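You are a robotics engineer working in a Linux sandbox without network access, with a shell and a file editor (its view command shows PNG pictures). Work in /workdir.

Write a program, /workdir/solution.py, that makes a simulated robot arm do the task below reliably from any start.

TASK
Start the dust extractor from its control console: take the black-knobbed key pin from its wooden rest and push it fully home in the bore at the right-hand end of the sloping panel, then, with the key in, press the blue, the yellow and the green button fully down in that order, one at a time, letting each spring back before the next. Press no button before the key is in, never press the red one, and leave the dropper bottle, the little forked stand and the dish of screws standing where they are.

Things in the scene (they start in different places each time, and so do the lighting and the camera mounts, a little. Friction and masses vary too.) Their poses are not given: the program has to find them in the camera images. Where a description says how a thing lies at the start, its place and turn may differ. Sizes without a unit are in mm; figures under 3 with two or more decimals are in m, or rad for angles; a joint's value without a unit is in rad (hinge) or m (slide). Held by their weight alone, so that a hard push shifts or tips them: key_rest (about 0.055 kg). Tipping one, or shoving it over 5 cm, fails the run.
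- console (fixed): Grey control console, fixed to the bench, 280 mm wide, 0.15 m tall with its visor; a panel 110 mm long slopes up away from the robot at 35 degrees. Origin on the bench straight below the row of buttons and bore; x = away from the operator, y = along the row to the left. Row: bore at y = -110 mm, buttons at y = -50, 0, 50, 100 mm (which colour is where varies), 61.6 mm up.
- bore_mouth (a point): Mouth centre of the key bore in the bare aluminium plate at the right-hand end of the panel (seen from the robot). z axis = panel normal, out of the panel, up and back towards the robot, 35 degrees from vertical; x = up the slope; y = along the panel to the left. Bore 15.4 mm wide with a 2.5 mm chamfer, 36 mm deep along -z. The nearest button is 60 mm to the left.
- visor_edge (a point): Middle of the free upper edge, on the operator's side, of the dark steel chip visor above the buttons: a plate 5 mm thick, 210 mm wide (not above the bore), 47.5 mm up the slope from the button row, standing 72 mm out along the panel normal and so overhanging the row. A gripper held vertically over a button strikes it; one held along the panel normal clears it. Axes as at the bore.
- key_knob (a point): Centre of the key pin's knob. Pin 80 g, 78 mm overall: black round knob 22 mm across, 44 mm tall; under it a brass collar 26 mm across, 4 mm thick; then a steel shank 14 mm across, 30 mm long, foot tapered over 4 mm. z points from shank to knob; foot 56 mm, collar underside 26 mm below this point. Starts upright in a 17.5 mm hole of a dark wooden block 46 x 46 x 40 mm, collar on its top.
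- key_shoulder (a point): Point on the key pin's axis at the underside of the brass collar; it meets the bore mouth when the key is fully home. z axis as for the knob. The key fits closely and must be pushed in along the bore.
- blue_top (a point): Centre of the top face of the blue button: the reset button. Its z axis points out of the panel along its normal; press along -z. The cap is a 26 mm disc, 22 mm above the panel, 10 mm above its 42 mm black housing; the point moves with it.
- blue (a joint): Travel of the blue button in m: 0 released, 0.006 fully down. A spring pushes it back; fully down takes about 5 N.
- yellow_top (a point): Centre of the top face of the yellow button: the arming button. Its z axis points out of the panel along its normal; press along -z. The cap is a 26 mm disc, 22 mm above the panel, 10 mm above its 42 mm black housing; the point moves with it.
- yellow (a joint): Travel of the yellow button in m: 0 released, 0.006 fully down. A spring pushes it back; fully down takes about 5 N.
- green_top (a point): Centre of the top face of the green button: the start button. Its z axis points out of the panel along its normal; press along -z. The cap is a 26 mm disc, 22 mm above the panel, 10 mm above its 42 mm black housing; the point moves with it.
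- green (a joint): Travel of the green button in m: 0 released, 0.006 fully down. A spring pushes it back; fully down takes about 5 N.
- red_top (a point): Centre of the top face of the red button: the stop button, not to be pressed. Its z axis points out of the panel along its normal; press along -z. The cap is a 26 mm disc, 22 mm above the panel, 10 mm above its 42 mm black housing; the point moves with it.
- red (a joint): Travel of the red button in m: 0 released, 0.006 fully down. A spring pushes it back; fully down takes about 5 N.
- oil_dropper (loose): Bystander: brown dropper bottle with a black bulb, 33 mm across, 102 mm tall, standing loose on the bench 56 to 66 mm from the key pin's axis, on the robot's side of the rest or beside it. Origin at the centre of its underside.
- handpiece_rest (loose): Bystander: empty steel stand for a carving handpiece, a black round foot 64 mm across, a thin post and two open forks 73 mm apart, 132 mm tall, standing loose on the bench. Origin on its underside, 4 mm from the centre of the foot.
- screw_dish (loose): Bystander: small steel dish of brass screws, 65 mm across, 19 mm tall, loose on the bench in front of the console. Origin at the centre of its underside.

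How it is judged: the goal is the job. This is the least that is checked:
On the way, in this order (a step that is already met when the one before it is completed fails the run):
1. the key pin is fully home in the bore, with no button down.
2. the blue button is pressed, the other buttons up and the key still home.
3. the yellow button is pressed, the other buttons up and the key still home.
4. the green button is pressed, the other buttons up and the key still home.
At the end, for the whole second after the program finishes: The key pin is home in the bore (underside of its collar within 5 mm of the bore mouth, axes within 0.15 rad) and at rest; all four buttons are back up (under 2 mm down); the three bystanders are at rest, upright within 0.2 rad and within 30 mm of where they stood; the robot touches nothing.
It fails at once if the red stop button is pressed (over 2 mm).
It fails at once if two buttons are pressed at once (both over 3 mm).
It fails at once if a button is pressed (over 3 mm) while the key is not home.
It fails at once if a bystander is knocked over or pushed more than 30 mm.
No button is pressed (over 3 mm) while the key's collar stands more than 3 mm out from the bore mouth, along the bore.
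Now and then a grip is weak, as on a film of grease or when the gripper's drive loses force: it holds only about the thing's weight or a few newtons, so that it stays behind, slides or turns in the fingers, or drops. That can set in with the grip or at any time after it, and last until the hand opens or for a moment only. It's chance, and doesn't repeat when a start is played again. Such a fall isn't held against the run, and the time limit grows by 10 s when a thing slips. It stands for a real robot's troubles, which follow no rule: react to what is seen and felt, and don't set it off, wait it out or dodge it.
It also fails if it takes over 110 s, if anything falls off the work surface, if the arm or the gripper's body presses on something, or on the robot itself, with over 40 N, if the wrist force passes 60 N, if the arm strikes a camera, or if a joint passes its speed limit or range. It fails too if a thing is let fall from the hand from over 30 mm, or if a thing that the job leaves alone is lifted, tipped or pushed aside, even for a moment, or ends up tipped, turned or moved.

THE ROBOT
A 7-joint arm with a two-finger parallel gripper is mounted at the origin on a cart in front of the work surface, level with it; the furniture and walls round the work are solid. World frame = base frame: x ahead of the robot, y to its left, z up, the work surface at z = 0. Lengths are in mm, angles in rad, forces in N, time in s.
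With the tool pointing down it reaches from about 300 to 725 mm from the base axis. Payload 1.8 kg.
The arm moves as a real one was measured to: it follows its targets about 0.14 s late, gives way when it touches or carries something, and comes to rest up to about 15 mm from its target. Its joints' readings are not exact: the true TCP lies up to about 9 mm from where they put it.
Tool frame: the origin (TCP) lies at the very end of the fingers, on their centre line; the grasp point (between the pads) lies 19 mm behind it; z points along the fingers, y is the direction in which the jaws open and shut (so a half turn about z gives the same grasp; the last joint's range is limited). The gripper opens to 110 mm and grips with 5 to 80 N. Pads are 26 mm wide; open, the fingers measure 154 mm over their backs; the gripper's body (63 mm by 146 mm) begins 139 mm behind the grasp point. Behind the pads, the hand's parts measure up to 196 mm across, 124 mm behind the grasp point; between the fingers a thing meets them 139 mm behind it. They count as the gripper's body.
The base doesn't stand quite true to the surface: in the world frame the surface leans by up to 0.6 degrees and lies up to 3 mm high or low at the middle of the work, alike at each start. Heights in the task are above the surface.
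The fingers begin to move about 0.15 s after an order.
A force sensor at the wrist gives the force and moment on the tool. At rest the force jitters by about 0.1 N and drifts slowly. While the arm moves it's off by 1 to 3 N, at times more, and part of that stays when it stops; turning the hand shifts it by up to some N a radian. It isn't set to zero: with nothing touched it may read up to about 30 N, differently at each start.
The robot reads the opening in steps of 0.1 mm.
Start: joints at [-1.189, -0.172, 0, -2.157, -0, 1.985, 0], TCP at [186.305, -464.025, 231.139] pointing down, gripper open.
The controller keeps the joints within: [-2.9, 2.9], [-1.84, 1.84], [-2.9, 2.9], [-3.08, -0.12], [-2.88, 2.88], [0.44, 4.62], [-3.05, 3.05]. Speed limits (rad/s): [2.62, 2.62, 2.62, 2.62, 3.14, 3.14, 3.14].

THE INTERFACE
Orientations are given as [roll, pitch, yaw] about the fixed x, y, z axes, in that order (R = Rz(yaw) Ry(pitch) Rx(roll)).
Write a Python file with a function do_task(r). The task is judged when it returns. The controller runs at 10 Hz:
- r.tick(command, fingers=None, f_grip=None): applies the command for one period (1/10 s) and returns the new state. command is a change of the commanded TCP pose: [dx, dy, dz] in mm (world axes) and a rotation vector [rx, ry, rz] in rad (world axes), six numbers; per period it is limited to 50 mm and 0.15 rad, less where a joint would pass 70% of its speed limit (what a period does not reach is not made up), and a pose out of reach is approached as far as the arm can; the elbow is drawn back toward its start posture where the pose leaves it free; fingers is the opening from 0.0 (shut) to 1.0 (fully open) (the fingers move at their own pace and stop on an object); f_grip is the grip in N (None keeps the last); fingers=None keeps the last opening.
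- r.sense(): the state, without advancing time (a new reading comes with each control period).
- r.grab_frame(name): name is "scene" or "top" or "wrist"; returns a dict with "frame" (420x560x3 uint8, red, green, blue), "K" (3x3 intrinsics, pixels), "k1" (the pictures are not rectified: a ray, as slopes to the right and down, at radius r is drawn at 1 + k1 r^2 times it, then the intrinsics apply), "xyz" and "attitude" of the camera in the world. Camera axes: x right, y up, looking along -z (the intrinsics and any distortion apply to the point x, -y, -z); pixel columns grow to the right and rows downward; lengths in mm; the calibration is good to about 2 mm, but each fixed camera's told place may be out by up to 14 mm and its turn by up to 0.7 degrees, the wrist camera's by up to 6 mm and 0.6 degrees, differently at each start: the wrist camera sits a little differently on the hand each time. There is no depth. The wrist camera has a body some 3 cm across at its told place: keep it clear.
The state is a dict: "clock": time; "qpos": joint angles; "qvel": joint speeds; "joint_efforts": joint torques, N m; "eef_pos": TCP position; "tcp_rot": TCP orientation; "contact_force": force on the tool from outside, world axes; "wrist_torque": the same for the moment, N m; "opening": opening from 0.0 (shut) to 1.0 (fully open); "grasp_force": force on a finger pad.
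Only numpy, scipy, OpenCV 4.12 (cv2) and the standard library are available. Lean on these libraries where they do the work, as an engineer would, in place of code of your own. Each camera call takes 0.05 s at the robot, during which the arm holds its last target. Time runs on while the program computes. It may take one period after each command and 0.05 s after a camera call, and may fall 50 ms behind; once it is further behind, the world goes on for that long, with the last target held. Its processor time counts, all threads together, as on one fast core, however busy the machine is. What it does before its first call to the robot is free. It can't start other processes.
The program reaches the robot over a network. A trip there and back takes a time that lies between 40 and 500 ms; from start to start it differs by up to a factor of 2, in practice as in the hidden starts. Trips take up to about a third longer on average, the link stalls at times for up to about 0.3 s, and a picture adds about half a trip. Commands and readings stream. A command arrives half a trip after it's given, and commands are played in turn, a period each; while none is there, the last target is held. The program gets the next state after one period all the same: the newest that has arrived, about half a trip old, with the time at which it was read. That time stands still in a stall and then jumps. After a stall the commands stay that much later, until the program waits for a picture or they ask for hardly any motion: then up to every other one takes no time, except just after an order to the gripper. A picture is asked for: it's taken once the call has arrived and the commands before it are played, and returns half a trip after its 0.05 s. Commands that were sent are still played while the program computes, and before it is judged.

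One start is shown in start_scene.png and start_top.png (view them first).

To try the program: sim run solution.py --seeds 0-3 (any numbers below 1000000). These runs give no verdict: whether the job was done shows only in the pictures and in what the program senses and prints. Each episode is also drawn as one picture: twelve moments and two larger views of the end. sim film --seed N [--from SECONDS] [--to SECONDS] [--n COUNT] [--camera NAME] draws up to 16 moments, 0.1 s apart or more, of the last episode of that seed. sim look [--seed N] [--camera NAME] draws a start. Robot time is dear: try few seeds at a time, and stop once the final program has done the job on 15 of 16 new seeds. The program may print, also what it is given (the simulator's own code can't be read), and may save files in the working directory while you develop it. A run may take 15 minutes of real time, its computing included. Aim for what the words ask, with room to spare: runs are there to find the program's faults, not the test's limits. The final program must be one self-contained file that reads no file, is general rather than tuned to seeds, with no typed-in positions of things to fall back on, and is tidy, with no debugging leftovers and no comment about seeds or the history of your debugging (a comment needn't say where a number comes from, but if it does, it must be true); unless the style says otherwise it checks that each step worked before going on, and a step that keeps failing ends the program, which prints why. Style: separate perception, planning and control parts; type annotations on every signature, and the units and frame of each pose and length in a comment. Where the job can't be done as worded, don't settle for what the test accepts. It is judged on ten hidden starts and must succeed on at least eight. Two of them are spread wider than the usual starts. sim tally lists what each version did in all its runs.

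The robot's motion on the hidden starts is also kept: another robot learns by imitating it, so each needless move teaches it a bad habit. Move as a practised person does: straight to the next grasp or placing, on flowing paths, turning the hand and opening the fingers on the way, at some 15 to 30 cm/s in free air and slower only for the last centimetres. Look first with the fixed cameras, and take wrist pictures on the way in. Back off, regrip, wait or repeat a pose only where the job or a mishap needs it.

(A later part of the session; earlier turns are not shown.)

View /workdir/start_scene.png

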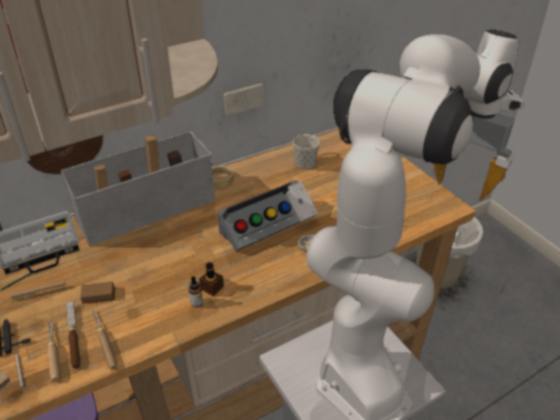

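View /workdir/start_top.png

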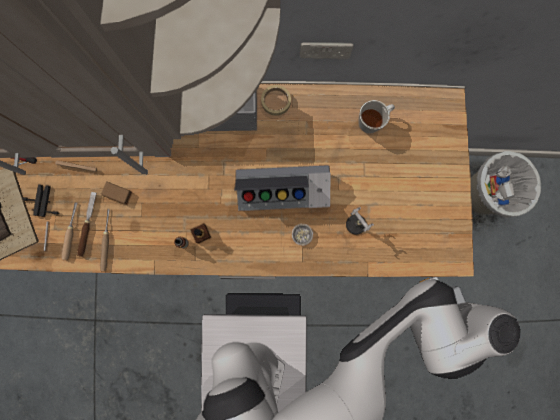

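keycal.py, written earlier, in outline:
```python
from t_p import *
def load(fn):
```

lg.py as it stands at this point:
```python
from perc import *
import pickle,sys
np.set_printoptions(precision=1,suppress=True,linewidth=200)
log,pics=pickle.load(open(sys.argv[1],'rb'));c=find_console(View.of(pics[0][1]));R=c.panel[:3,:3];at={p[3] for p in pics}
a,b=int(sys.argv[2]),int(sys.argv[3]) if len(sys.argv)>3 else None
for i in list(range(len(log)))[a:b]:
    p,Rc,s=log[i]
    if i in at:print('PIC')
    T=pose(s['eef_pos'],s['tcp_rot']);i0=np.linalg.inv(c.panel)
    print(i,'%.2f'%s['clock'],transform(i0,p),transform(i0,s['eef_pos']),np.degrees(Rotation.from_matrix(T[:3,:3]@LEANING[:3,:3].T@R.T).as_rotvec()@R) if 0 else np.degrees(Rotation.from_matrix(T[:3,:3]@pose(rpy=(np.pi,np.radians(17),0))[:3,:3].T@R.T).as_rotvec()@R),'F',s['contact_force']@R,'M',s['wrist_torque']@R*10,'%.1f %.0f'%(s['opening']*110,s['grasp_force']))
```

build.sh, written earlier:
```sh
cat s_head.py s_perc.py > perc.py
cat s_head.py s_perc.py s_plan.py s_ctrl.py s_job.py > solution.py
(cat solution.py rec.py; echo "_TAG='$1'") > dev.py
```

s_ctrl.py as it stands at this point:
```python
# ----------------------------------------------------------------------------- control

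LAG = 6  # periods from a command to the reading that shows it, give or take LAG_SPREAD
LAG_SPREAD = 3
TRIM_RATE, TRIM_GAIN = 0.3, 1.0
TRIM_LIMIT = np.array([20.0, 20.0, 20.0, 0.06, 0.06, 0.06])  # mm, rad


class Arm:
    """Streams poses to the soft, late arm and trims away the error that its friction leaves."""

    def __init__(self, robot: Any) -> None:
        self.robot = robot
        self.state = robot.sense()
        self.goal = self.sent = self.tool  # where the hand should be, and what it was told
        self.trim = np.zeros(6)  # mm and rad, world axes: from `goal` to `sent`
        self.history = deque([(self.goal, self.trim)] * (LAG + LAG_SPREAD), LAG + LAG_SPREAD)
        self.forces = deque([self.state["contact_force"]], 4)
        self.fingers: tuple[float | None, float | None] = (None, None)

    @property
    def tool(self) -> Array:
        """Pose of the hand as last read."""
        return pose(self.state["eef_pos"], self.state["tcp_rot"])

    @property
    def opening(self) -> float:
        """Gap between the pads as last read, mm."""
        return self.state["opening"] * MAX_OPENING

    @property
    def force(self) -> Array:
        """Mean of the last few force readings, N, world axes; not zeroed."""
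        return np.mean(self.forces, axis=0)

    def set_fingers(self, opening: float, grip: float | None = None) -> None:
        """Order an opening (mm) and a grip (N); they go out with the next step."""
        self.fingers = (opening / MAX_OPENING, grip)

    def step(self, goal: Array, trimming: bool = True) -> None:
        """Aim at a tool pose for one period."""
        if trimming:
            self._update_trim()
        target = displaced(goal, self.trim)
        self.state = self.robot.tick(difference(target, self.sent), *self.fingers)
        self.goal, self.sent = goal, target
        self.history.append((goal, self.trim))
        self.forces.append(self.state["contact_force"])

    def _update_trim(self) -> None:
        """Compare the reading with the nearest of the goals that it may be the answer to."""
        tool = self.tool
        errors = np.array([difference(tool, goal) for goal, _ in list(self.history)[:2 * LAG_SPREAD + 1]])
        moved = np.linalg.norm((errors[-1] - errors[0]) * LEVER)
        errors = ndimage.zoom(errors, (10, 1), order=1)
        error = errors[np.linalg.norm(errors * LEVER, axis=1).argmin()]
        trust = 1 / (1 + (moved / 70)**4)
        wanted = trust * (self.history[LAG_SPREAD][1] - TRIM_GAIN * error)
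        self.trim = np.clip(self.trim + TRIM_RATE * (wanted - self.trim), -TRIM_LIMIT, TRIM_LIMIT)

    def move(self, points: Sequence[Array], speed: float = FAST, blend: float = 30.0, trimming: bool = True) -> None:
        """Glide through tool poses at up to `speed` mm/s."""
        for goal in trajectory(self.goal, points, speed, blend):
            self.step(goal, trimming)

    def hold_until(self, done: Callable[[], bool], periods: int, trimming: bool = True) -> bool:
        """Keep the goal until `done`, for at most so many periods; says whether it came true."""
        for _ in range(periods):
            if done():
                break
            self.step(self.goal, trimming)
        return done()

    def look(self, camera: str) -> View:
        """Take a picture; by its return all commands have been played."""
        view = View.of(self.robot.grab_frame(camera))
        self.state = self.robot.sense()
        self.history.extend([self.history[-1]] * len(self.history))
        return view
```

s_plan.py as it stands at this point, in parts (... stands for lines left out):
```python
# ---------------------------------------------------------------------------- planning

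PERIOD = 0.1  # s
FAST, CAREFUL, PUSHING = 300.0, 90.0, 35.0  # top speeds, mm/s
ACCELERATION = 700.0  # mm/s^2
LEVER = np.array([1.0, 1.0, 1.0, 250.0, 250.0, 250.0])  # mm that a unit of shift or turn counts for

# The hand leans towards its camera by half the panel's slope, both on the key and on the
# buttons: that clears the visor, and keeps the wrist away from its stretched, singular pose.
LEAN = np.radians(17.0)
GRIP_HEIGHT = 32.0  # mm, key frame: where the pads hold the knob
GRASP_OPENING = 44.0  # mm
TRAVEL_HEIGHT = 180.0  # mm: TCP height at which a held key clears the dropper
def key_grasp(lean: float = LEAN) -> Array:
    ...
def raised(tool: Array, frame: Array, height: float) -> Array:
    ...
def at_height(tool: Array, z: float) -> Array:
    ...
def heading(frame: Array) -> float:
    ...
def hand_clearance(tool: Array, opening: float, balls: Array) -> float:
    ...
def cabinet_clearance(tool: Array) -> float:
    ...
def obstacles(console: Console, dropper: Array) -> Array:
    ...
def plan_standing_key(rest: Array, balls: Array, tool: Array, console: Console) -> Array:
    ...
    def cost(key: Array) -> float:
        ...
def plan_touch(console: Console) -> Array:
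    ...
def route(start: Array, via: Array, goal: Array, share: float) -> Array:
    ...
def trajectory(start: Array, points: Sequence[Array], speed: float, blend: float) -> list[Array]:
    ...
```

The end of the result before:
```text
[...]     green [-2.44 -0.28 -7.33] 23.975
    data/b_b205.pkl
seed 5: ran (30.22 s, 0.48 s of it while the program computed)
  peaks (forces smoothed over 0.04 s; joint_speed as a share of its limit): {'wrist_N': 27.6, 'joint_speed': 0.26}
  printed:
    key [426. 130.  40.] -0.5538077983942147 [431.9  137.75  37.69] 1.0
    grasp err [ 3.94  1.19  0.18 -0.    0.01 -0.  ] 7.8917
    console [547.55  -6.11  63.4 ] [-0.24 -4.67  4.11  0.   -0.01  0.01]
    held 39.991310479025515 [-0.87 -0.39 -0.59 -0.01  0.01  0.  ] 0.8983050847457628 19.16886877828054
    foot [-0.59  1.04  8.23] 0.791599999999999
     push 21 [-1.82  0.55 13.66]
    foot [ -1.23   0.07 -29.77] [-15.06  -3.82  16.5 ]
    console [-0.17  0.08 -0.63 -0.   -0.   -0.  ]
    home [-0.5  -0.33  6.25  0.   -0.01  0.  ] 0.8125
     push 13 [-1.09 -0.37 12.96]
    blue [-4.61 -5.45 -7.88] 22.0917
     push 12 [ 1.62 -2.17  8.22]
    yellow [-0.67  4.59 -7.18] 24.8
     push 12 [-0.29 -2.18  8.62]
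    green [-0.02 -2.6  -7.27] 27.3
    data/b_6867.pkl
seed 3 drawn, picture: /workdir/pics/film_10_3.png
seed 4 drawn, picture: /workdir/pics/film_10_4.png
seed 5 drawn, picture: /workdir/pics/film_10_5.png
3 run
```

```bash
cd /workdir; cat > t_h.py <<'E'
from keycal import *
out=[]
for fn in('3699','b205','6867'):
    log,pics,V=load(f'data/b_{fn}.pkl');v=V[4];c=refine_console(v,refine_console(V[3],find_console(V[0])))
    out.append(draw(v,[transform(c.bore,key_outline(v,c.bore,0))],transform(c.bore,[0,0,15]),half=60,z=5))
cv2.imwrite('m.png',np.hstack(out))
E
python3 t_h.py; python3 lg.py data/b_b205.pkl 90 200 | cut -c1-150
```

View /workdir/m.png

View /workdir/pics/film_10_4.png

```text
90 11.83 [  21.4 -112.6   30.1] [  12.4 -113.7   41.5] [0.7 0.1 1. ] F [-5.3 -1.8  0.7] M [-0.6 10.   0. ] 19.1 40
91 11.93 [  21.5 -112.6   27.1] [  12.4 -113.6   41.5] [0.7 0.1 1. ] F [-5.1 -1.7  1.1] M [-0.6  9.9 -0.1] 19.1 40
92 12.02 [  21.5 -112.6   24.1] [  12.4 -113.4   41.4] [0.8 0.1 1. ] F [-5.  -1.7  1.1] M [-0.5 10.   0.1] 19.1 40
93 12.12 [  21.5 -112.5   21.1] [  12.2 -113.1   40.5] [0.8 0.1 1. ] F [-5.2 -1.7  0.8] M [-0.5 10.  -0. ] 19.1 40
94 12.23 [  21.5 -112.5   18.1] [  12.1 -112.9   38.1] [0.8 0.1 1.1] F [-5.5 -1.4  0.7] M [-0.5 10.  -0. ] 19.1 40
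95 12.30 [  21.5 -112.5   15.1] [  12.  -112.8   36.2] [0.8 0.1 1. ] F [-5.9 -2.   0.9] M [-0.6 10.   0. ] 19.1 40
96 12.43 [  21.5 -112.5   12.1] [  10.9 -112.7   32. ] [0.8 0.3 1. ] F [-6.4 -2.6  1.7] M [-2.  13.9  0.5] 19.1 40
97 12.53 [  21.5 -112.5    9.1] [  10.3 -113.    28.8] [0.8 0.3 1. ] F [-5.2 -2.5  0.7] M [-0.8 10.1  0. ] 19.1 40
98 12.60 [  21.6 -112.4    6.1] [  10.4 -113.    26.6] [0.8 0.3 0.9] F [-5.8 -1.4  0.9] M [-1.1 11.2  0.1] 19.1 40
99 12.68 [  21.6 -112.4    3.1] [  10.4 -112.9   24.2] [0.8 0.3 0.9] F [-5.3 -1.2  0.8] M [-1.4 11.2  0.2] 19.1 40
100 12.72 [  21.6 -112.4    0.1] [  10.4 -112.9   22.6] [0.8 0.3 0.9] F [-5.9 -1.5  1.1] M [-1.4 11.1  0.2] 19.1 40
101 12.86 [  21.6 -112.4   -2.9] [  10.4 -112.8   18.6] [0.8 0.3 0.9] F [-5.7 -1.6  0.9] M [-1.3 11.2  0.2] 19.1 40
102 13.03 [  21.6 -112.3   -5.9] [  10.5 -112.8   13.6] [0.8 0.3 0.8] F [-5.5 -1.8  1.3] M [-1.3 11.3  0.2] 19.1 40
103 13.12 [  21.6 -112.3   -8.9] [  10.5 -112.8   10.7] [0.8 0.4 0.8] F [-5.8 -1.9  0.4] M [-1.2 11.3  0.2] 19.1 40
104 13.22 [  21.6 -112.3  -11.9] [  10.5 -112.8    7.8] [0.8 0.4 0.8] F [-5.9 -1.8  0.5] M [-1.2 11.2  0.2] 19.1 40
105 13.28 [  21.6 -112.3  -14.9] [  10.5 -112.8    6.1] [0.8 0.4 0.7] F [-5.7 -1.  11.4] M [-0.9 21.8  0.3] 19.1 40
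106 13.43 [  21.7 -112.2  -17.9] [  10.7 -112.9    5.9] [0.8 0.4 0.7] F [-7.3 -0.8 11.1] M [ 1.5 26.6 -0.3] 19.1 40
107 13.51 [  21.7 -112.2  -20.9] [  10.7 -112.9    5.9] [0.8 0.4 0.7] F [-7.1 -1.2 11.3] M [ 1.2 26.9 -0.2] 19.1 40
108 13.60 [  21.7 -112.2  -23.9] [  10.6 -112.9    5.9] [0.8 0.4 0.7] F [-7.  -1.2 13.2] M [ 1.1 27.7 -0.3] 19.1 40
109 13.72 [  21.7 -112.2  -23.9] [  10.6 -112.9    5.8] [0.8 0.4 0.7] F [-7.1 -1.3 15.7] M [ 1.2 30.4 -0.1] 19.1 40
110 13.80 [  21.7 -112.2  -23.9] [  10.6 -112.9    5.7] [0.8 0.4 0.6] F [-7.1 -1.1 17.8] M [ 1.7 33.1 -0.3] 19.1 40
111 13.90 [  21.7 -112.2  -23.9] [  10.6 -112.9    5.6] [0.8 0.4 0.6] F [-7.4 -0.9 20.5] M [ 2.2 36.8 -0.5] 19.1 40
112 14.03 [  21.7 -112.2  -23.9] [  10.6 -112.9    5.6] [0.8 0.4 0.6] F [-7.8 -0.7 23.5] M [ 3.2 40.7 -0.8] 19.1 40
113 14.12 [  21.7 -112.2  -23.9] [  10.6 -112.9    5.6] [0.8 0.4 0.6] F [-8.  -0.7 23.8] M [ 3.2 41.1 -0.8] 19.1 40
114 14.24 [  21.7 -112.2  -23.9] [  10.7 -112.9    5.6] [0.8 0.4 0.6] F [-7.8 -0.7 23.7] M [ 3.4 41.1 -0.9] 19.1 40
115 14.33 [  21.7 -112.2  -23.5] [  10.7 -112.9    5.6] [0.8 0.4 0.6] F [-7.9 -0.7 23.5] M [ 3.4 41.1 -0.8] 19.1 40
116 14.40 [  21.7 -112.2  -20.2] [  10.7 -112.9    5.6] [0.8 0.4 0.6] F [-7.8 -0.7 23.5] M [ 3.3 41.  -0.7] 19.1 40
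117 14.51 [  21.6 -112.3  -13.8] [  10.7 -112.9    5.6] [0.8 0.4 0.6] F [-7.6 -0.8 23.7] M [ 3.3 41.1 -0.8] 19.1 40
118 14.61 [  21.6 -112.3   -7. ] [  10.6 -112.9    5.6] [0.8 0.4 0.6] F [-7.6 -0.6 23.8] M [ 3.3 41.1 -0.8] 19.1 40
119 14.68 [  21.6 -112.4   -0.6] [  10.6 -112.9    5.6] [0.8 0.4 0.6] F [-7.7 -0.5 23.7] M [ 3.3 41.1 -0.8] 19.1 40
120 14.79 [  21.6 -112.4    2.7] [  11.  -113.     4.9] [0.8 0.3 0.6] F [-5.5 -2.   2.9] M [-0.4 11.  -0. ] 25.9 0
121 14.88 [  21.6 -112.4    3.1] [  13.6 -113.5   -0.9] [ 0.6 -0.   0.8] F [-4.5 -1.1  0.4] M [-0.6  8.6 -0.1] 34.5 0
122 14.93 [  20.9 -112.2    3.9] [  13.8 -113.5   -4.5] [ 0.6 -0.   0.8] F [-5.  -1.7  1.8] M [-0.4  9.1 -0.1] 35.5 0
123 15.11 [  20.3 -112.1    9.4] [  13.5 -113.4   -5.5] [0.7 0.2 0.8] F [-6.9 -2.1  4.2] M [-1.6 18.4  0.3] 36.0 3
124 15.23 [  19.9 -112.2   20.7] [  13.5 -113.3   -5.4] [0.7 0.2 0.8] F [-6.3 -2.2  3.6] M [-1.8 16.9  0.4] 36.0 2
125 15.33 [  19.7 -112.2   34.1] [  14.  -113.4   -5. ] [0.7 0.1 0.8] F [-4.9 -2.   3.5] M [-0.5 14.2  0. ] 36.0 1
126 15.43 [  19.3 -112.3   47.4] [  15.3 -113.5   -4.2] [ 0.7 -0.   0.8] F [-5.  -1.8  2.2] M [-0.6 10.3 -0. ] 36.0 0
127 15.53 [  18.7 -112.4   58.8] [  16.8 -113.6   -3.3] [ 0.7 -0.2  0.8] F [-5.  -2.2  0.9] M [-0.7  9.1 -0. ] 36.0 0
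128 15.64 [  17.6 -112.3   65.6] [  18.6 -113.2   -0.2] [ 0.7 -0.2  0.8] F [-4.7 -1.8  0.9] M [-0.6  9.3  0. ] 36.0 0
129 15.72 [  16.  -112.4   67.4] [  20.7 -112.8    5.2] [ 0.9 -0.1  0.8] F [-4.5 -2.5  0.5] M [-0.5  8.8 -0. ] 36.0 0
PIC
130 16.48 [  12.5 -112.8   69.4] [  19.2 -109.6   60.2] [ 1.2 -0.2  0.3] F [-4.9 -1.9  1.8] M [-0.8  9.5  0.2] 36.0 0
131 16.58 [  10.9 -109.3   70.1] [  18.7 -109.5   60.1] [ 1.2 -0.2  0.3] F [-4.7 -1.9  1.2] M [-0.7  9.3  0.1] 36.0 0
132 16.68 [  9.5 -99.5  69.5] [  18.7 -109.5   60.1] [ 1.2 -0.2  0.3] F [-4.6 -1.8  1.5] M [-0.7  9.3  0.1] 36.0 0
133 16.76 [  8.1 -84.3  67.7] [  18.7 -109.5   60.1] [ 1.2 -0.2  0.3] F [-4.6 -1.5  1.3] M [-0.7  9.2  0.1] 36.0 0
134 16.82 [  6.6 -65.7  65.1] [  18.6 -109.5   60.1] [ 1.2 -0.2  0.3] F [-4.5 -1.6  1.6] M [-0.8  9.   0.2] 36.0 0
135 16.92 [  5.7 -52.3  58.1] [  17.8 -109.5   60. ] [ 1.2 -0.1  0.3] F [-4.2 -1.8  1.3] M [-0.8  8.9  0.2] 34.4 0
136 17.11 [  4.7 -49.5  45.1] [  12.8 -107.8   59.8] [1.2 0.4 1. ] F [-5.  -3.1  1.3] M [-2.2  9.   0.6] 1.2 0
137 17.21 [  5.2 -49.6  35. ] [  10.3 -100.5   59.3] [1.1 0.6 1.1] F [-4.1 -2.9  2.4] M [-2.5  9.2  0.7] 0.5 0
138 17.30 [  5.9 -49.7  30.3] [  9.3 -87.3  57.9] [1.  0.5 1.2] F [-5.3 -2.1  2.4] M [-1.8  9.1  0.4] 0.5 0
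139 17.40 [  6.3 -49.8  29.3] [  8.6 -68.4  55.1] [1.  0.3 1.3] F [-4.2 -2.1  0.9] M [-0.   8.7 -0.2] 0.5 0
140 17.50 [  6.3 -49.7  26.3] [  7.  -52.3  52.6] [1.1 0.2 1.4] F [-4.4  0.4  1.9] M [ 1.6  9.3 -0.8] 0.5 0
141 17.60 [  6.4 -49.7  23.3] [  5.9 -45.7  50.3] [ 1.  -0.1  1.6] F [-4.6 -0.6  1.9] M [ 1.   9.5 -0.5] 0.5 0
142 17.69 [  6.4 -49.7  20.3] [  5.4 -45.6  46.1] [ 0.8 -0.3  1.6] F [-4.1 -1.3  1.8] M [-0.4  9.1 -0.1] 0.5 0
143 17.77 [  6.4 -49.7  17.3] [  3.8 -46.3  40.9] [ 0.7 -0.4  1.5] F [-3.4 -1.4  1. ] M [-0.5  9.1 -0.1] 0.5 0
144 17.85 [  6.4 -49.6  14.3] [  1.5 -46.8  36.6] [ 0.7 -0.4  1.4] F [-4.9 -1.9  1.5] M [-0.4  9.5 -0.1] 0.5 0
145 17.92 [  6.5 -49.6  11.3] [ -0.4 -47.3  33.6] [ 0.7 -0.3  1.4] F [-5.3 -1.4  1.2] M [-0.4  9.6 -0.2] 0.5 0
146 18.00 [  6.5 -49.6   8.3] [ -1.6 -48.   30.9] [ 0.6 -0.3  1.4] F [-5.  -1.3  1. ] M [-0.5  9.6 -0.1] 0.5 0
147 18.18 [  6.5 -49.6   5.3] [ -1.  -49.1  26.9] [ 0.6 -0.3  1.4] F [-4.4 -2.1  1.4] M [-0.6  9.3 -0.1] 0.5 0
148 18.27 [  6.5 -49.5   2.3] [ -0.3 -49.1  24.6] [ 0.6 -0.3  1.4] F [-5.2 -1.7  1.2] M [-0.5  9.2 -0.1] 0.5 0
149 18.38 [  6.5 -49.5  -0.7] [ -0.  -48.9  21.7] [ 0.6 -0.4  1.4] F [-5.  -2.   1.4] M [-0.5  9.3 -0.1] 0.5 0
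150 18.49 [  6.6 -49.5  -3.7] [ -0.  -48.7  18.6] [ 0.6 -0.4  1.4] F [-5.  -1.8  1.6] M [-0.4  9.4 -0.1] 0.5 0
151 18.59 [  6.6 -49.5  -6.7] [  0.  -48.7  15.8] [ 0.6 -0.3  1.4] F [-5.5 -2.   3.7] M [-0.4 11.3 -0.1] 0.5 1
152 18.70 [  6.6 -49.4  -9.7] [  0.1 -48.7  13.5] [ 0.6 -0.3  1.4] F [-5.3 -1.7  5.3] M [-0.1 13.  -0.2] 0.5 2
153 18.81 [  6.6 -49.4 -12.7] [  0.1 -48.7  11.7] [ 0.6 -0.3  1.4] F [-5.3 -1.9  5.5] M [-0.  14.3 -0.2] 0.5 2
154 18.88 [  6.7 -49.4 -15.7] [  0.1 -48.6  10.5] [ 0.6 -0.3  1.4] F [-5.2 -2.2  7.5] M [ 0.  15.8 -0.2] 0.5 3
155 18.98 [  9.  -49.7 -17.8] [  0.2 -48.7   9.7] [ 0.6 -0.2  1.4] F [-5.8 -1.5 13.2] M [ 1.4 24.4 -0.6] 0.5 6
156 19.09 [ 10.6 -49.9 -15.1] [  0.2 -48.7   9.7] [ 0.6 -0.2  1.4] F [-5.9 -1.5 13.6] M [ 0.9 24.3 -0.3] 0.5 6
157 19.18 [ 11.7 -50.1  -5.9] [  0.1 -48.6   9.5] [ 0.6 -0.2  1.4] F [-5.8 -1.3 15. ] M [ 0.8 25.6 -0.4] 0.5 7
158 19.27 [ 12.4 -50.3   8.9] [  0.2 -48.7   9.2] [ 0.6 -0.2  1.4] F [-6.2 -1.2 18.1] M [ 1.4 29.7 -0.6] 0.5 8
159 19.41 [ 12.8 -50.4  25.9] [  0.3 -48.7   9. ] [ 0.5 -0.2  1.4] F [-6.9 -1.2 21. ] M [ 1.9 34.8 -0.7] 0.5 10
160 19.50 [ 13.  -42.1  37.3] [  0.4 -48.7   8.8] [ 0.5 -0.2  1.3] F [-7.5 -1.  22.6] M [ 2.4 38.7 -1. ] 0.5 10
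161 19.58 [ 13.5 -23.3  41.3] [  0.4 -48.7   8.9] [ 0.5 -0.2  1.3] F [-7.6 -1.  22.3] M [ 2.8 38.3 -1. ] 0.5 10
162 19.68 [13.6 -3.5 43. ] [  0.4 -48.7   9.1] [ 0.5 -0.1  1.2] F [-7.1 -0.8 19.8] M [ 3.2 35.1 -1.2] 0.5 9
163 19.82 [13.1 16.4 43.7] [  0.9 -48.8  11.2] [0.5 0.1 1.2] F [-7.3 -0.6  5.9] M [ 1.9 20.6 -0.7] 0.5 2
164 19.91 [12.5 36.2 43.7] [  1.8 -48.7  14.5] [0.6 0.2 1.2] F [-6.5 -2.8  3.4] M [-1.7 17.9  0.3] 0.5 1
165 19.98 [11.9 47.5 37.3] [  5.1 -47.3  18.9] [0.5 0.1 1. ] F [-4.9 -3.3  1.1] M [-1.9 10.1  0.4] 0.5 0
166 20.07 [11.  49.3 27.2] [ 12.  -40.5  24.8] [ 0.4 -0.4  0.9] F [-4.2 -4.1  2.1] M [-2.8  9.1  0.6] 0.5 0
167 20.22 [ 9.8 48.9 22.4] [ 18.8 -14.7  31.7] [ 0.4 -0.9  0.8] F [-2.7 -1.2  1.5] M [-1.3  8.9  0.2] 0.5 0
168 20.27 [ 8.4 49.2 23.1] [19.5 -1.  33.4] [ 0.5 -0.9  0.8] F [-3.5 -2.3  2.7] M [-0.7  9.  -0.1] 0.5 0
169 20.38 [ 8.4 49.2 20.1] [18.5 22.9 34.8] [ 0.7 -0.9  0.9] F [-3.6 -1.7  1.5] M [ 0.4  9.1 -0.3] 0.5 0
170 20.42 [ 8.5 49.3 17.1] [17.6 31.8 35. ] [ 0.8 -0.9  0.9] F [-4.  -1.1  1.2] M [ 0.9  9.3 -0.5] 0.5 0
171 20.52 [ 8.5 49.3 14.1] [14.9 47.5 35.4] [ 0.9 -0.8  1.1] F [-4.5  0.1  2.1] M [ 1.8  9.7 -0.7] 0.5 0
172 20.71 [ 8.5 49.3 11.1] [ 9.3 52.9 30.4] [ 0.7 -0.4  1.2] F [-4.7 -2.2  2.1] M [-0.1  9.3 -0.2] 0.5 0
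173 20.81 [ 8.5 49.3  8.1] [ 6.3 51.2 26.7] [ 0.7 -0.2  1. ] F [-5.  -2.4  1.7] M [-0.5  9.4 -0. ] 0.5 0
174 20.88 [ 8.6 49.4  5.1] [ 4.9 49.8 24.5] [ 0.6 -0.1  1. ] F [-5.  -1.7  1.6] M [-0.5  9.4 -0.1] 0.5 0
175 20.98 [ 8.6 49.4  2.1] [ 3.8 48.4 22. ] [ 0.6 -0.1  1.1] F [-4.7 -1.8  1.4] M [-0.5  9.3 -0.2] 0.5 0
176 21.08 [ 8.6 49.4 -0.9] [ 2.9 47.5 19.8] [ 0.6 -0.2  1.1] F [-5.  -1.6  1.6] M [-0.6  9.4 -0.1] 0.5 0
177 21.20 [ 8.6 49.4 -3.9] [ 2.5 47.4 17.3] [ 0.6 -0.2  1.1] F [-4.6 -1.7  3.1] M [-0.7  9.9 -0.1] 0.5 1
178 21.31 [ 8.6 49.4 -6.9] [ 2.6 47.4 15.4] [ 0.6 -0.2  1.1] F [-4.5 -1.6  4.1] M [-0.9 11.8 -0. ] 0.5 1
179 21.37 [ 8.7 49.5 -9.9] [ 2.6 47.4 14.5] [ 0.5 -0.2  1.1] F [-4.8 -1.4  4.9] M [-0.8 12.6 -0.1] 0.5 2
180 21.46 [  8.7  49.5 -12.9] [ 2.6 47.5 12.9] [ 0.5 -0.2  1.2] F [-4.8 -1.7  5.4] M [-0.9 13.6 -0. ] 0.5 2
181 21.59 [  8.7  49.5 -15.9] [ 2.6 47.5 10.5] [ 0.5 -0.2  1.2] F [-5.1 -2.  11.3] M [-1.  18.9 -0.1] 0.5 5
182 21.71 [  9.8  50.4 -15.8] [ 2.8 47.5 10.2] [ 0.4 -0.2  1.2] F [-6.1 -2.1 14.3] M [-2.  25.9  0.2] 0.5 6
183 21.80 [ 10.5  51.  -12.6] [ 2.7 47.5 10.1] [ 0.4 -0.2  1.2] F [-5.8 -1.7 15. ] M [-1.1 25.4 -0.1] 0.5 7
184 21.90 [11.  51.3 -4. ] [ 2.7 47.4  9.9] [ 0.4 -0.2  1.2] F [-5.9 -1.7 16.8] M [-1.1 27.7 -0.1] 0.5 8
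185 21.99 [11.3 51.5  9.6] [ 2.7 47.5  9.7] [ 0.3 -0.2  1.2] F [-6.3 -1.8 19.9] M [-1.3 31.5 -0.1] 0.5 9
186 22.07 [11.4 51.8 25.1] [ 2.8 47.5  9.5] [ 0.3 -0.2  1.3] F [-6.2 -1.9 21.2] M [-1.4 33.4  0. ] 0.5 10
187 22.17 [11.4 58.7 35.4] [ 2.8 47.5  9.5] [ 0.3 -0.2  1.2] F [-6.6 -2.1 21.3] M [-2.9 34.7  0.4] 0.5 10
188 22.27 [11.5 75.1 39.6] [ 2.9 47.6  9.5] [ 0.3 -0.2  1.2] F [-7.  -2.5 21.2] M [-3.8 35.1  0.6] 0.5 10
189 22.38 [11.4 92.7 40.4] [ 2.9 47.6  9.6] [ 0.3 -0.2  1.2] F [-6.7 -2.8 20.3] M [-4.4 34.4  0.8] 0.5 10
190 22.50 [ 11.1 101.2  34. ] [ 3.2 47.7 11.2] [ 0.2 -0.1  1.3] F [-6.6 -2.2  6.2] M [-2.8 20.1  0.4] 0.5 3
191 22.60 [ 10.9 102.4  25. ] [ 3.8 48.1 13.9] [0.2 0.  1.3] F [-6.7 -3.   3.8] M [-4.  18.2  0.8] 0.5 2
192 22.70 [ 10.5 102.4  20.7] [ 6.9 50.9 19.1] [ 0.2 -0.1  1.4] F [-4.9 -3.7  1.4] M [-2.3  9.9  0.3] 0.5 0
193 22.79 [  9.9 101.9  19.7] [11.5 60.4 24.5] [ 0.4 -0.6  1.2] F [-4.9 -3.   3.4] M [-2.2  8.6  0.3] 0.5 0
194 22.91 [  9.9 101.9  16.7] [12.8 81.4 30.2] [ 0.8 -0.9  0.9] F [-3.2 -2.3  1.7] M [-0.1  9.1 -0.3] 0.5 0
195 23.01 [  9.9 102.   13.7] [10.7 97.6 31.9] [ 1.1 -1.   0.9] F [-5.   0.5  1.7] M [ 1.8  9.2 -0.7] 0.5 0
196 23.10 [  9.9 102.   10.7] [  8.2 104.4  31.7] [ 1.1 -0.9  0.9] F [-5.2 -0.2  1.9] M [ 1.4  9.4 -0.6] 0.5 0
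197 23.18 [ 10.  102.    7.7] [  5.6 104.9  29.8] [ 1.  -0.6  0.9] F [-5.3 -0.9  1.3] M [-0.1  9.6 -0.2] 0.5 0
198 23.28 [ 10.  102.    4.7] [  3.5 103.4  26.6] [ 0.9 -0.4  0.9] F [-4.6 -1.2  1.5] M [-0.5  9.6 -0.1] 0.5 0
199 23.41 [ 10.  102.1   1.7] [  2.8 101.2  22.6] [ 0.9 -0.4  0.8] F [-4.6 -1.7  1.4] M [-0.6  9.4 -0.1] 0.5 0
```

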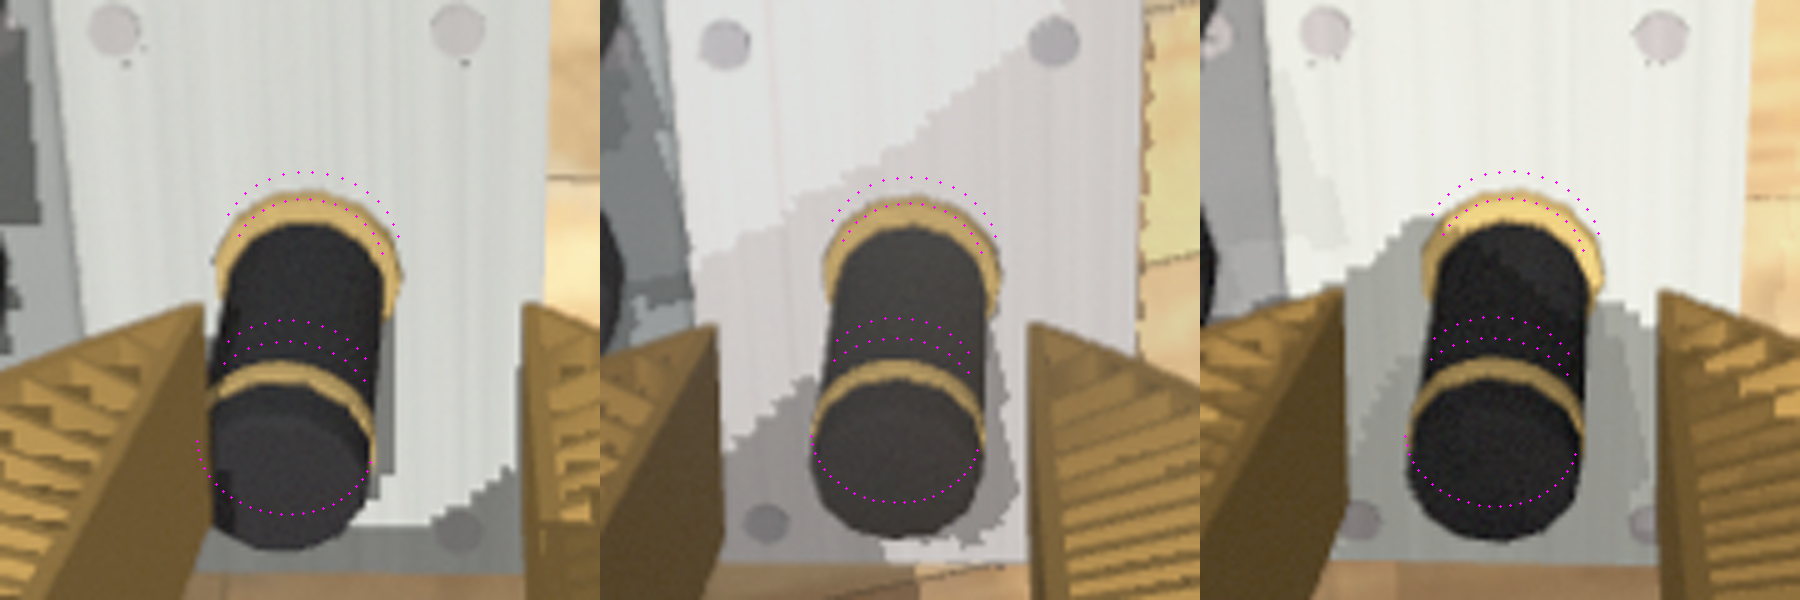

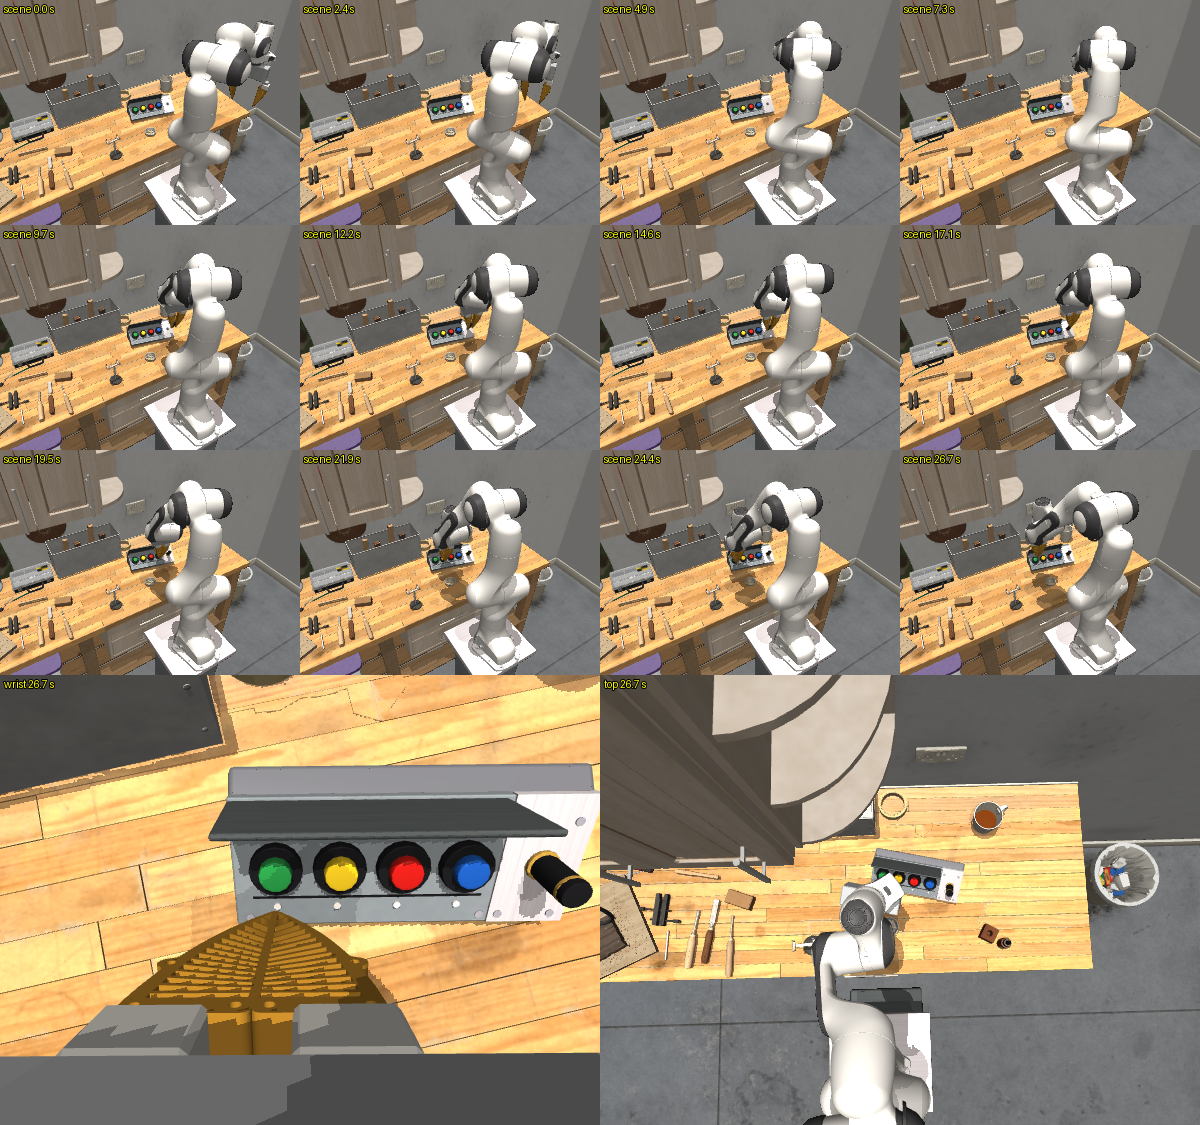

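```bash
cd /workdir; python3 - <<'E'
s=open('s_ctrl.py').read()
a=s.index('    def move(');b=s.index('    def hold_until')
s=s[:a]+'''    def move(self, points: Sequence[Array], speed: float = FAST, blend: float = 30.0,
             trim: Array | None = None, abort: Callable[[], bool] = lambda: False) -> None:
        """Glide through tool poses at up to `speed` mm/s, braking early if `abort` comes true.

        The trim follows the readings, or goes over to `trim` if that is given.
        """
        for goal in trajectory(self.goal, points, speed, blend):
            if abort():
                self._brake()
                return
            if trim is not None:
                self.trim = self.trim + TRIM_RATE * (trim - self.trim)
            self.step(goal, trimming=trim is None)

    def _brake(self) -> None:
        """Run out smoothly from the present speed."""
        stride = difference(self.goal, self.history[-2][0])
        for share in (0.7, 0.4, 0.1):
            self.step(displaced(self.goal, share * stride), trimming=False)

    def push(self, target: Array, normal: Array, force: float) -> bool:
        """Press against the unit vector `normal` onto a stop expected at the tool pose `target`.

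        Says whether the hand came to a stand against `force` (N).
        """
        zero = self.force
        depths: deque[float] = deque(maxlen=3)

        def stopped() -> bool:
            depths.append(self.tool[:3, 3] @ normal)
            return (self.state["contact_force"] - zero) @ normal > force and np.ptp(depths) < 1.0

        overshoot = force / STIFFNESS + STICTION
        self.move([displaced(target, -overshoot * normal)], PUSHING, trim=self.trim, abort=stopped)
        if self.hold_until(stopped, LAG + 2, trimming=False):
            return True
        self.move([displaced(self.goal, -14.0 * normal)], PUSHING / 2, trim=self.trim, abort=stopped)
        return self.hold_until(stopped, LAG + 2, trimming=False)

    def settle(self, error: Callable[[], float], tolerance: float, periods: int) -> bool:
        """Hold the goal until `error` (mm) has been within the tolerance for two readings."""
        errors = deque([np.inf], 2)

        def steady() -> bool:
            errors.append(error())
            return max(errors) < tolerance

        return self.hold_until(steady, periods)

'''+s[b:]
s=s.replace('''        for _ in range(periods):
            if done():
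                break
            self.step(self.goal, trimming)
        return done()
''','''        for _ in range(periods):
            if done():
                return True
            self.step(self.goal, trimming)
        return False
''')
s=s.replace('''        """Take a picture; by its return all commands have been played."""''','''        """Take a picture. By its return the arm has come to rest, which shows the trim it needs."""''')
s=s.replace('''        self.history.extend([self.history[-1]] * len(self.history))
''','''        self.goal, self.trim = self.tool, difference(self.sent, self.tool)
        self.history.extend([(self.goal, self.trim)] * len(self.history))
''')
s=s.replace("TRIM_RATE, TRIM_GAIN = 0.3, 1.0","TRIM_RATE = 0.3  # share of the missing trim that is made up in a period").replace("TRIM_GAIN * error","error")
s=s.replace("# mm, rad\n","# mm, rad\nSTIFFNESS = 0.8  # N/mm: how the arm gives way\nSTICTION = 2.0  # mm that it stays behind on a slow push\n")
open('s_ctrl.py','w').write(s)
s=open('s_plan.py').read().replace("300.0, 90.0, 35.0","300.0, 110.0, 40.0");open('s_plan.py','w').write(s)
E
cat > s_job.py <<'E'
# ----------------------------------------------------------------------------- the job

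GRIP = 45.0  # N
PUSH_FORCE = 9.0  # N: well above a button's spring
AIM = np.array([-1.2, 0.0, 0.0])  # mm, panel frame: where the key was found to enter most freely
SAG = pose((-2.0, 0.0, 0.0), (0.0, -0.055, 0.0))  # how a released key hangs in the bore's play
ATTEMPTS = 4


class Mishap(Exception):
    """The key is not where it should be and has to be fetched again."""


class Job:
    """The steps of the task, each with its check."""

    def __init__(self, robot: Any) -> None:
        self.arm = Arm(robot)
        overhead = self.arm.look("top")
        self.console = find_console(overhead)
        self.rest, self.dropper = find_rest(overhead, WORK_AREA)
        view = replace(self.arm.look("wrist"), tool=self.arm.tool)
        self.told_mount = np.linalg.inv(view.tool) @ view.camera
        self.mount = calibrate_mount(view, self.arm.opening)
        self.inward_trim = np.zeros(6)

    def look(self) -> View:
        view = self.arm.look("wrist")
        tool = view.camera @ np.linalg.inv(self.told_mount)
        return replace(view, tool=tool, camera=tool @ self.mount)

    def hand_empty(self) -> bool:
        return self.arm.opening < 12.0

    def take_from_rest(self) -> Array:
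        arm = self.arm
        key = plan_standing_key(self.rest, obstacles(self.console, self.dropper), arm.goal, self.console)
        hover = at_height(displaced(key @ key_grasp(), -15 * key[:3, 0]), 140.0)
        arm.set_fingers(70.0)
        arm.move([route(arm.goal, hover[:3, 3] + [-15, -40, 45], hover, 0.9), hover], blend=50.0)
        fit = locate_key(self.look(), key, lattice(span(42, 1.2), span(42, 1.2), [0.0]), [30, 30, 2, 0.005, 0.005, 0.001])
        print('key', fit.pose[:3, 3], heading(key), fit.support)
        if fit.support < 0.55:
            raise Mishap("the key is not in its rest")
        shift = (fit.pose[:3, 3] - self.rest) * [1, 1, 0]
        self.console = replace(self.console, panel=displaced(self.console.panel, shift))
        self.rest, self.dropper = self.rest + shift, self.dropper + shift
        key = fit.pose
        grasp = key @ key_grasp()
        arm.set_fingers(GRASP_OPENING)
        arm.move([at_height(grasp, 115.0), grasp], CAREFUL, 20.0)
        t = arm.state['clock']
        arm.settle(lambda: np.linalg.norm(difference(arm.tool, grasp)[:3] @ key[:3, :3] * [0.6, 1, 0.6]), 2.5, 20)
        print('grasp err', difference(arm.tool, grasp)[:3] @ key[:3, :3], arm.state['clock'] - t)
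        arm.set_fingers(0.0, GRIP)
        arm.hold_until(lambda: arm.opening < 24.0, 15, trimming=False)
        held = np.linalg.inv(arm.tool) @ key
        held[1, 3] = 0.0
        return held

    def insert(self, held: Array) -> None:
        arm = self.arm
        bore = self.console.bore
        home = bore @ np.linalg.inv(held)
        arm.move([at_height(arm.goal, TRAVEL_HEIGHT), raised(home, bore, 110.0), raised(home, bore, 62.0)],
                 blend=45.0, abort=self.hand_empty)
        for _ in range(2):
            view = self.look()
            if self.hand_empty():
                raise Mishap("the key slipped from the fingers")
            self.console = refine_console(view, self.console)
            fit = locate_key(view, view.tool @ held, lattice(span(6, 1), span(3, 1), [0]), [3, 2, 1.5, .015, .015, .001], True)
            h2 = np.linalg.inv(view.tool) @ fit.pose
            print('held', self.console.panel[:3, 3], difference(h2, held), fit.support, arm.opening, arm.state['grasp_force'])
            if fit.support < .6:
                raise Mishap("turned")
            held = h2
            bore = self.console.bore @ pose(AIM)
            home = bore @ np.linalg.inv(held)
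            foot = lambda: transform(np.linalg.inv(bore) @ arm.tool @ held, FOOT)
            arm.move([raised(home, bore, 52.0), raised(home, bore, 35.0)], PUSHING, 8.0)
            t = arm.state['clock']
            arm.settle(lambda: np.linalg.norm(foot()[:2]) + max(foot()[2] - 14, 0), 1.8, 20)
            print('foot', foot(), arm.state['clock'] - t, arm.trim[:3] @ bore[:3, :3])
            self.inward_trim = arm.trim
            ok = arm.push(home, bore[:3, 2], PUSH_FORCE)
            print('pushed', ok, foot(), arm.opening, arm.state['grasp_force'])
            if foot()[2] < -20:
                break
            arm.move([raised(home, bore, 62.0)], CAREFUL, trim=np.zeros(6))
        else:
            raise StepFailed("missed")
        arm.move([displaced(home, bore[:3, 2] * (foot()[2] - FOOT[2]))], trim=arm.trim)
        arm.set_fingers(GRASP_OPENING)
        arm.move([arm.goal], trim=arm.trim * 0.5)
        arm.move([raised(home, bore, 58.0)], 150.0, trim=np.zeros(6))
        view = self.look()
        self.console = refine_console(view, self.console)
        fit = locate_key(view, self.console.bore @ SAG, lattice([0], [0], np.arange(-4, 30)), [.4, .7, 10, .02, .01, .001])
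        print('home', difference(np.linalg.inv(self.console.bore) @ fit.pose, np.eye(4)), fit.support)

    def press_buttons(self) -> None:
        arm, panel = self.arm, self.console.panel
        touch = plan_touch(self.console)
        arm.set_fingers(0.0, GRIP)
        for i, colour in enumerate(SEQUENCE):
            cap = self.console.cap(colour)
            on_cap = cap @ touch
            lift = [] if i == 0 else [raised(last, panel, 36.0)]
            arm.move([*lift, raised(on_cap, panel, 36.0), raised(on_cap, panel, 8.0)], 220.0, 14.0, self.inward_trim)
            ok = arm.push(raised(on_cap, panel, -CAP_TRAVEL), panel[:3, 2], PUSH_FORCE)
            print(colour, ok, difference(arm.tool, on_cap)[:3] @ panel[:3, :3], arm.state['clock'])
            last = on_cap
        arm.move([raised(last, panel, 60.0)], 220.0, trim=np.zeros(6))


def do_task(r: Any) -> None:
    try:
        job = Job(r)
        job.insert(job.take_from_rest())
        job.press_buttons()
    except (StepFailed, Mishap) as failure:
        print(f"Stopped: {failure}")
        job.arm.hold_until(lambda: False, 15)
        job.arm.look("top"); job.arm.look("scene"); job.look()
E
sh build.sh c; sim run dev.py --seeds 6-13 | grep -v drawn
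```

```text
seed 6: ran (26.98 s, 0.51 s of it while the program computed)
  peaks (forces smoothed over 0.04 s; joint_speed as a share of its limit): {'wrist_N': 13.21, 'joint_speed': 0.29}
  printed:
    key [ 360.82 -276.5    39.04] -0.429999999999998 1.0
    grasp err [-1.02  0.97 -0.84] 0.6332999999999993
    held [ 624.13 -113.1    63.79] [-0.53  0.03 -1.01 -0.    0.01  0.  ] 0.9821428571428571 19.053393665158374 44.98612552299164
    foot [-0.69  1.36  9.92] 0.39170000000000016 [ 9.65 -1.85 -1.99]
    pushed True [  0.16   0.09 -28.95] 19.053393665158374 45.001716875704005
    home [-2.36 -0.    1.57  0.   -0.06  0.  ] 1.0
    blue True [ 3.07 -0.95 -7.65] 18.7333
    yellow True [ 2.84 -3.34 -7.33] 21.325
    green True [ 3.34 -2.04 -7.81] 24.2167
    data/c_c3ea.pkl
seed 7: ran (28.18 s, 0.45 s of it while the program computed)
  peaks (forces smoothed over 0.04 s; joint_speed as a share of its limit): {'wrist_N': 14.87, 'joint_speed': 0.38}
  printed:
    key [432.65 257.88  36.19] -1.6083413282266323 1.0
    grasp err [-1.47 -0.68  1.03] 0.5167000000000002
    held [ 607.53 -102.55   63.39] [-0.57 -0.39 -1.9  -0.01 -0.01  0.  ] 0.9152542372881356 19.053393665158374 44.99039933667518
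    foot [-0.92  0.7  10.35] 0.4084000000000003 [ 8.54 -4.01 -0.91]
    pushed True [ -0.19  -0.12 -29.77] 19.053393665158374 44.99236497154925
    home [-2.33 -0.02  1.42 -0.01 -0.06 -0.  ] 1.0
    blue True [ 2.17 -4.41 -7.18] 20.5333
    yellow True [ 2.07 -5.73 -6.97] 23.0333
    green True [ 2.2  -2.58 -6.73] 25.5417
    data/c_ad48.pkl
seed 8: stopped at 11.07 s: the arm or the gripper's body pressed on something with over 40 N (arm wrist2 on wall_cabinets_c15) (11.07 s, 0.24 s of it while the program computed)
  peaks (forces smoothed over 0.04 s; joint_speed as a share of its limit): {'wrist_N': 2.28, 'joint_speed': 0.22}
  printed:
    key [484.27 137.44  37.88] -0.5961807027588475 1.0
    grasp err [ 1.41  1.68 -3.52] 2.0500000000000007
    data/c_9832.pkl
seed 9: ran (35.96 s, 0.62 s of it while the program computed)
  peaks (forces smoothed over 0.04 s; joint_speed as a share of its limit): {'wrist_N': 26.72, 'joint_speed': 0.46}
  printed:
    key [452.23 141.65  37.73] -1.9105847583465094 1.0
    grasp err [-1.51  0.1   0.92] 0.7332999999999998
    held [ 640.78 -132.33   63.7 ] [-0.32 -0.27 -2.02 -0.   -0.    0.  ] 1.0 18.937918552036198 44.98788718949072
    foot [1.1  1.34 5.14] 0.8834 [ 8.04 -6.29  0.34]
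    pushed True [3.7  1.71 0.55] 18.937918552036198 45.0225533178309
    held [ 640.78 -132.33   63.7 ] [-0. -0. -0. -0.  0. -0.] 0.9824561403508771 18.937918552036198 44.99035523738712
    foot [-3.78  1.75  6.19] 2.025000000000002 [ 5.14 -8.45 -0.92]
    pushed True [  0.27  -0.68 -28.03] 18.937918552036198 45.00089964189101
    home [-2.33 -0.03  3.06 -0.   -0.06 -0.  ] 1.0
    blue True [ 0.59 -3.79 -6.76] 27.6333
    yellow True [ 0.96 -4.79 -7.13] 30.2167
    green True [-0.82 -5.96 -7.71] 33.2333
    data/c_5766.pkl
seed 10: ran (28.22 s, 0.47 s of it while the program computed)
  peaks (forces smoothed over 0.04 s; joint_speed as a share of its limit): {'wrist_N': 13.39, 'joint_speed': 0.35}
  printed:
    key [ 399.41 -336.88   40.24] -0.18999999999999773 1.0
    grasp err [-2.02  1.05 -1.72] 0.8167
    held [ 606.66 -110.25   63.42] [-0.7  -0.27 -0.64 -0.    0.    0.  ] 0.9 19.053393665158374 44.99947355710901
    foot [-0.69  0.98 10.19] 0.6917000000000009 [ 9.28 -0.24 -2.19]
    pushed True [  0.57   0.2  -28.82] 19.053393665158374 45.00074201845564
    home [-2.3   0.1   1.65 -0.01 -0.06 -0.  ] 1.0
    blue True [ 2.92  0.17 -7.27] 19.5583
    yellow True [ 2.89 -0.89 -7.4 ] 22.375
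    green True [ 3.02  1.78 -7.09] 25.325
    data/c_f5d8.pkl
seed 11: ran (33.45 s, 0.51 s of it while the program computed)
  peaks (forces smoothed over 0.04 s; joint_speed as a share of its limit): {'wrist_N': 19.05, 'joint_speed': 0.28}
  printed:
    key [419.59 176.53  35.8 ] -0.84877120099515 1.0
    grasp err [ 1.43  3.24 -2.  ] 1.9584000000000001
    held [ 592.49 -108.86   63.38] [-0.64 -0.41 -1.76 -0.    0.01  0.  ] 0.9482758620689655 19.053393665158374 45.689998693414964
    foot [-1.09  1.14 13.16] 0.375 [ 8.52 -3.04 -0.03]
    pushed True [ -0.08   0.08 -29.45] 19.053393665158374 45.81721657770686
    home [-2.61 -0.17  2.83  0.   -0.07  0.  ] 0.975
    blue True [ 2.12 -4.34 -7.34] 23.3583
    yellow True [ 2.35 -1.54 -6.77] 26.3833
    green True [ 1.99 -1.16 -7.38] 30.5333
    data/c_ff01.pkl
seed 12: ran (27.61 s, 0.5 s of it while the program computed)
  peaks (forces smoothed over 0.04 s; joint_speed as a share of its limit): {'wrist_N': 14.36, 'joint_speed': 0.23}
  printed:
    key [ 400.46 -263.41   38.62] -1.3099999999999987 1.0
    grasp err [-3.21  0.23 -0.96] 0.5749999999999993
    held [579.47 -37.51  62.98] [-0.84 -0.29 -1.15 -0.01  0.    0.  ] 0.9 19.053393665158374 44.99717531092301
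    foot [-1.08  0.53  8.52] 0.40000000000000036 [ 7.68 -2.61 -1.86]
    pushed True [ -0.04   0.06 -29.51] 19.053393665158374 44.99988254047821
    home [-2.4  -0.04  1.11 -0.   -0.06 -0.  ] 1.0
    blue True [ 1.89 -5.24 -7.76] 18.8667
    yellow True [ 1.78 -2.22 -7.32] 21.7917
    green True [ 2.25 -5.85 -7.83] 24.875
    data/c_bdcb.pkl
seed 13: ran (25.71 s, 0.4 s of it while the program computed)
  peaks (forces smoothed over 0.04 s; joint_speed as a share of its limit): {'wrist_N': 12.12, 'joint_speed': 0.38}
  printed:
    key [ 472.41 -322.28   40.08] 0.13000000000000256 0.975
    grasp err [ 0.32 -0.5  -0.91] 0.5083000000000002
    held [616.11 -60.9   63.57] [-0.39 -0.25 -1.55 -0.01  0.    0.  ] 0.9824561403508771 19.053393665158374 44.98863424407318
    foot [-0.28 -0.52  5.89] 0.7166999999999994 [10.52  0.88 -0.8 ]
    pushed True [  1.01   0.18 -28.53] 19.053393665158374 44.99779398087412
    home [-2.07 -0.09  1.74 -0.   -0.06 -0.  ] 1.0
    blue True [ 3.87  2.14 -7.22] 17.7
    yellow True [ 4.04  0.98 -7.53] 20.3333
    green True [ 4.2  -0.05 -7.73] 22.9167
    data/c_ebbb.pkl
8 run
```

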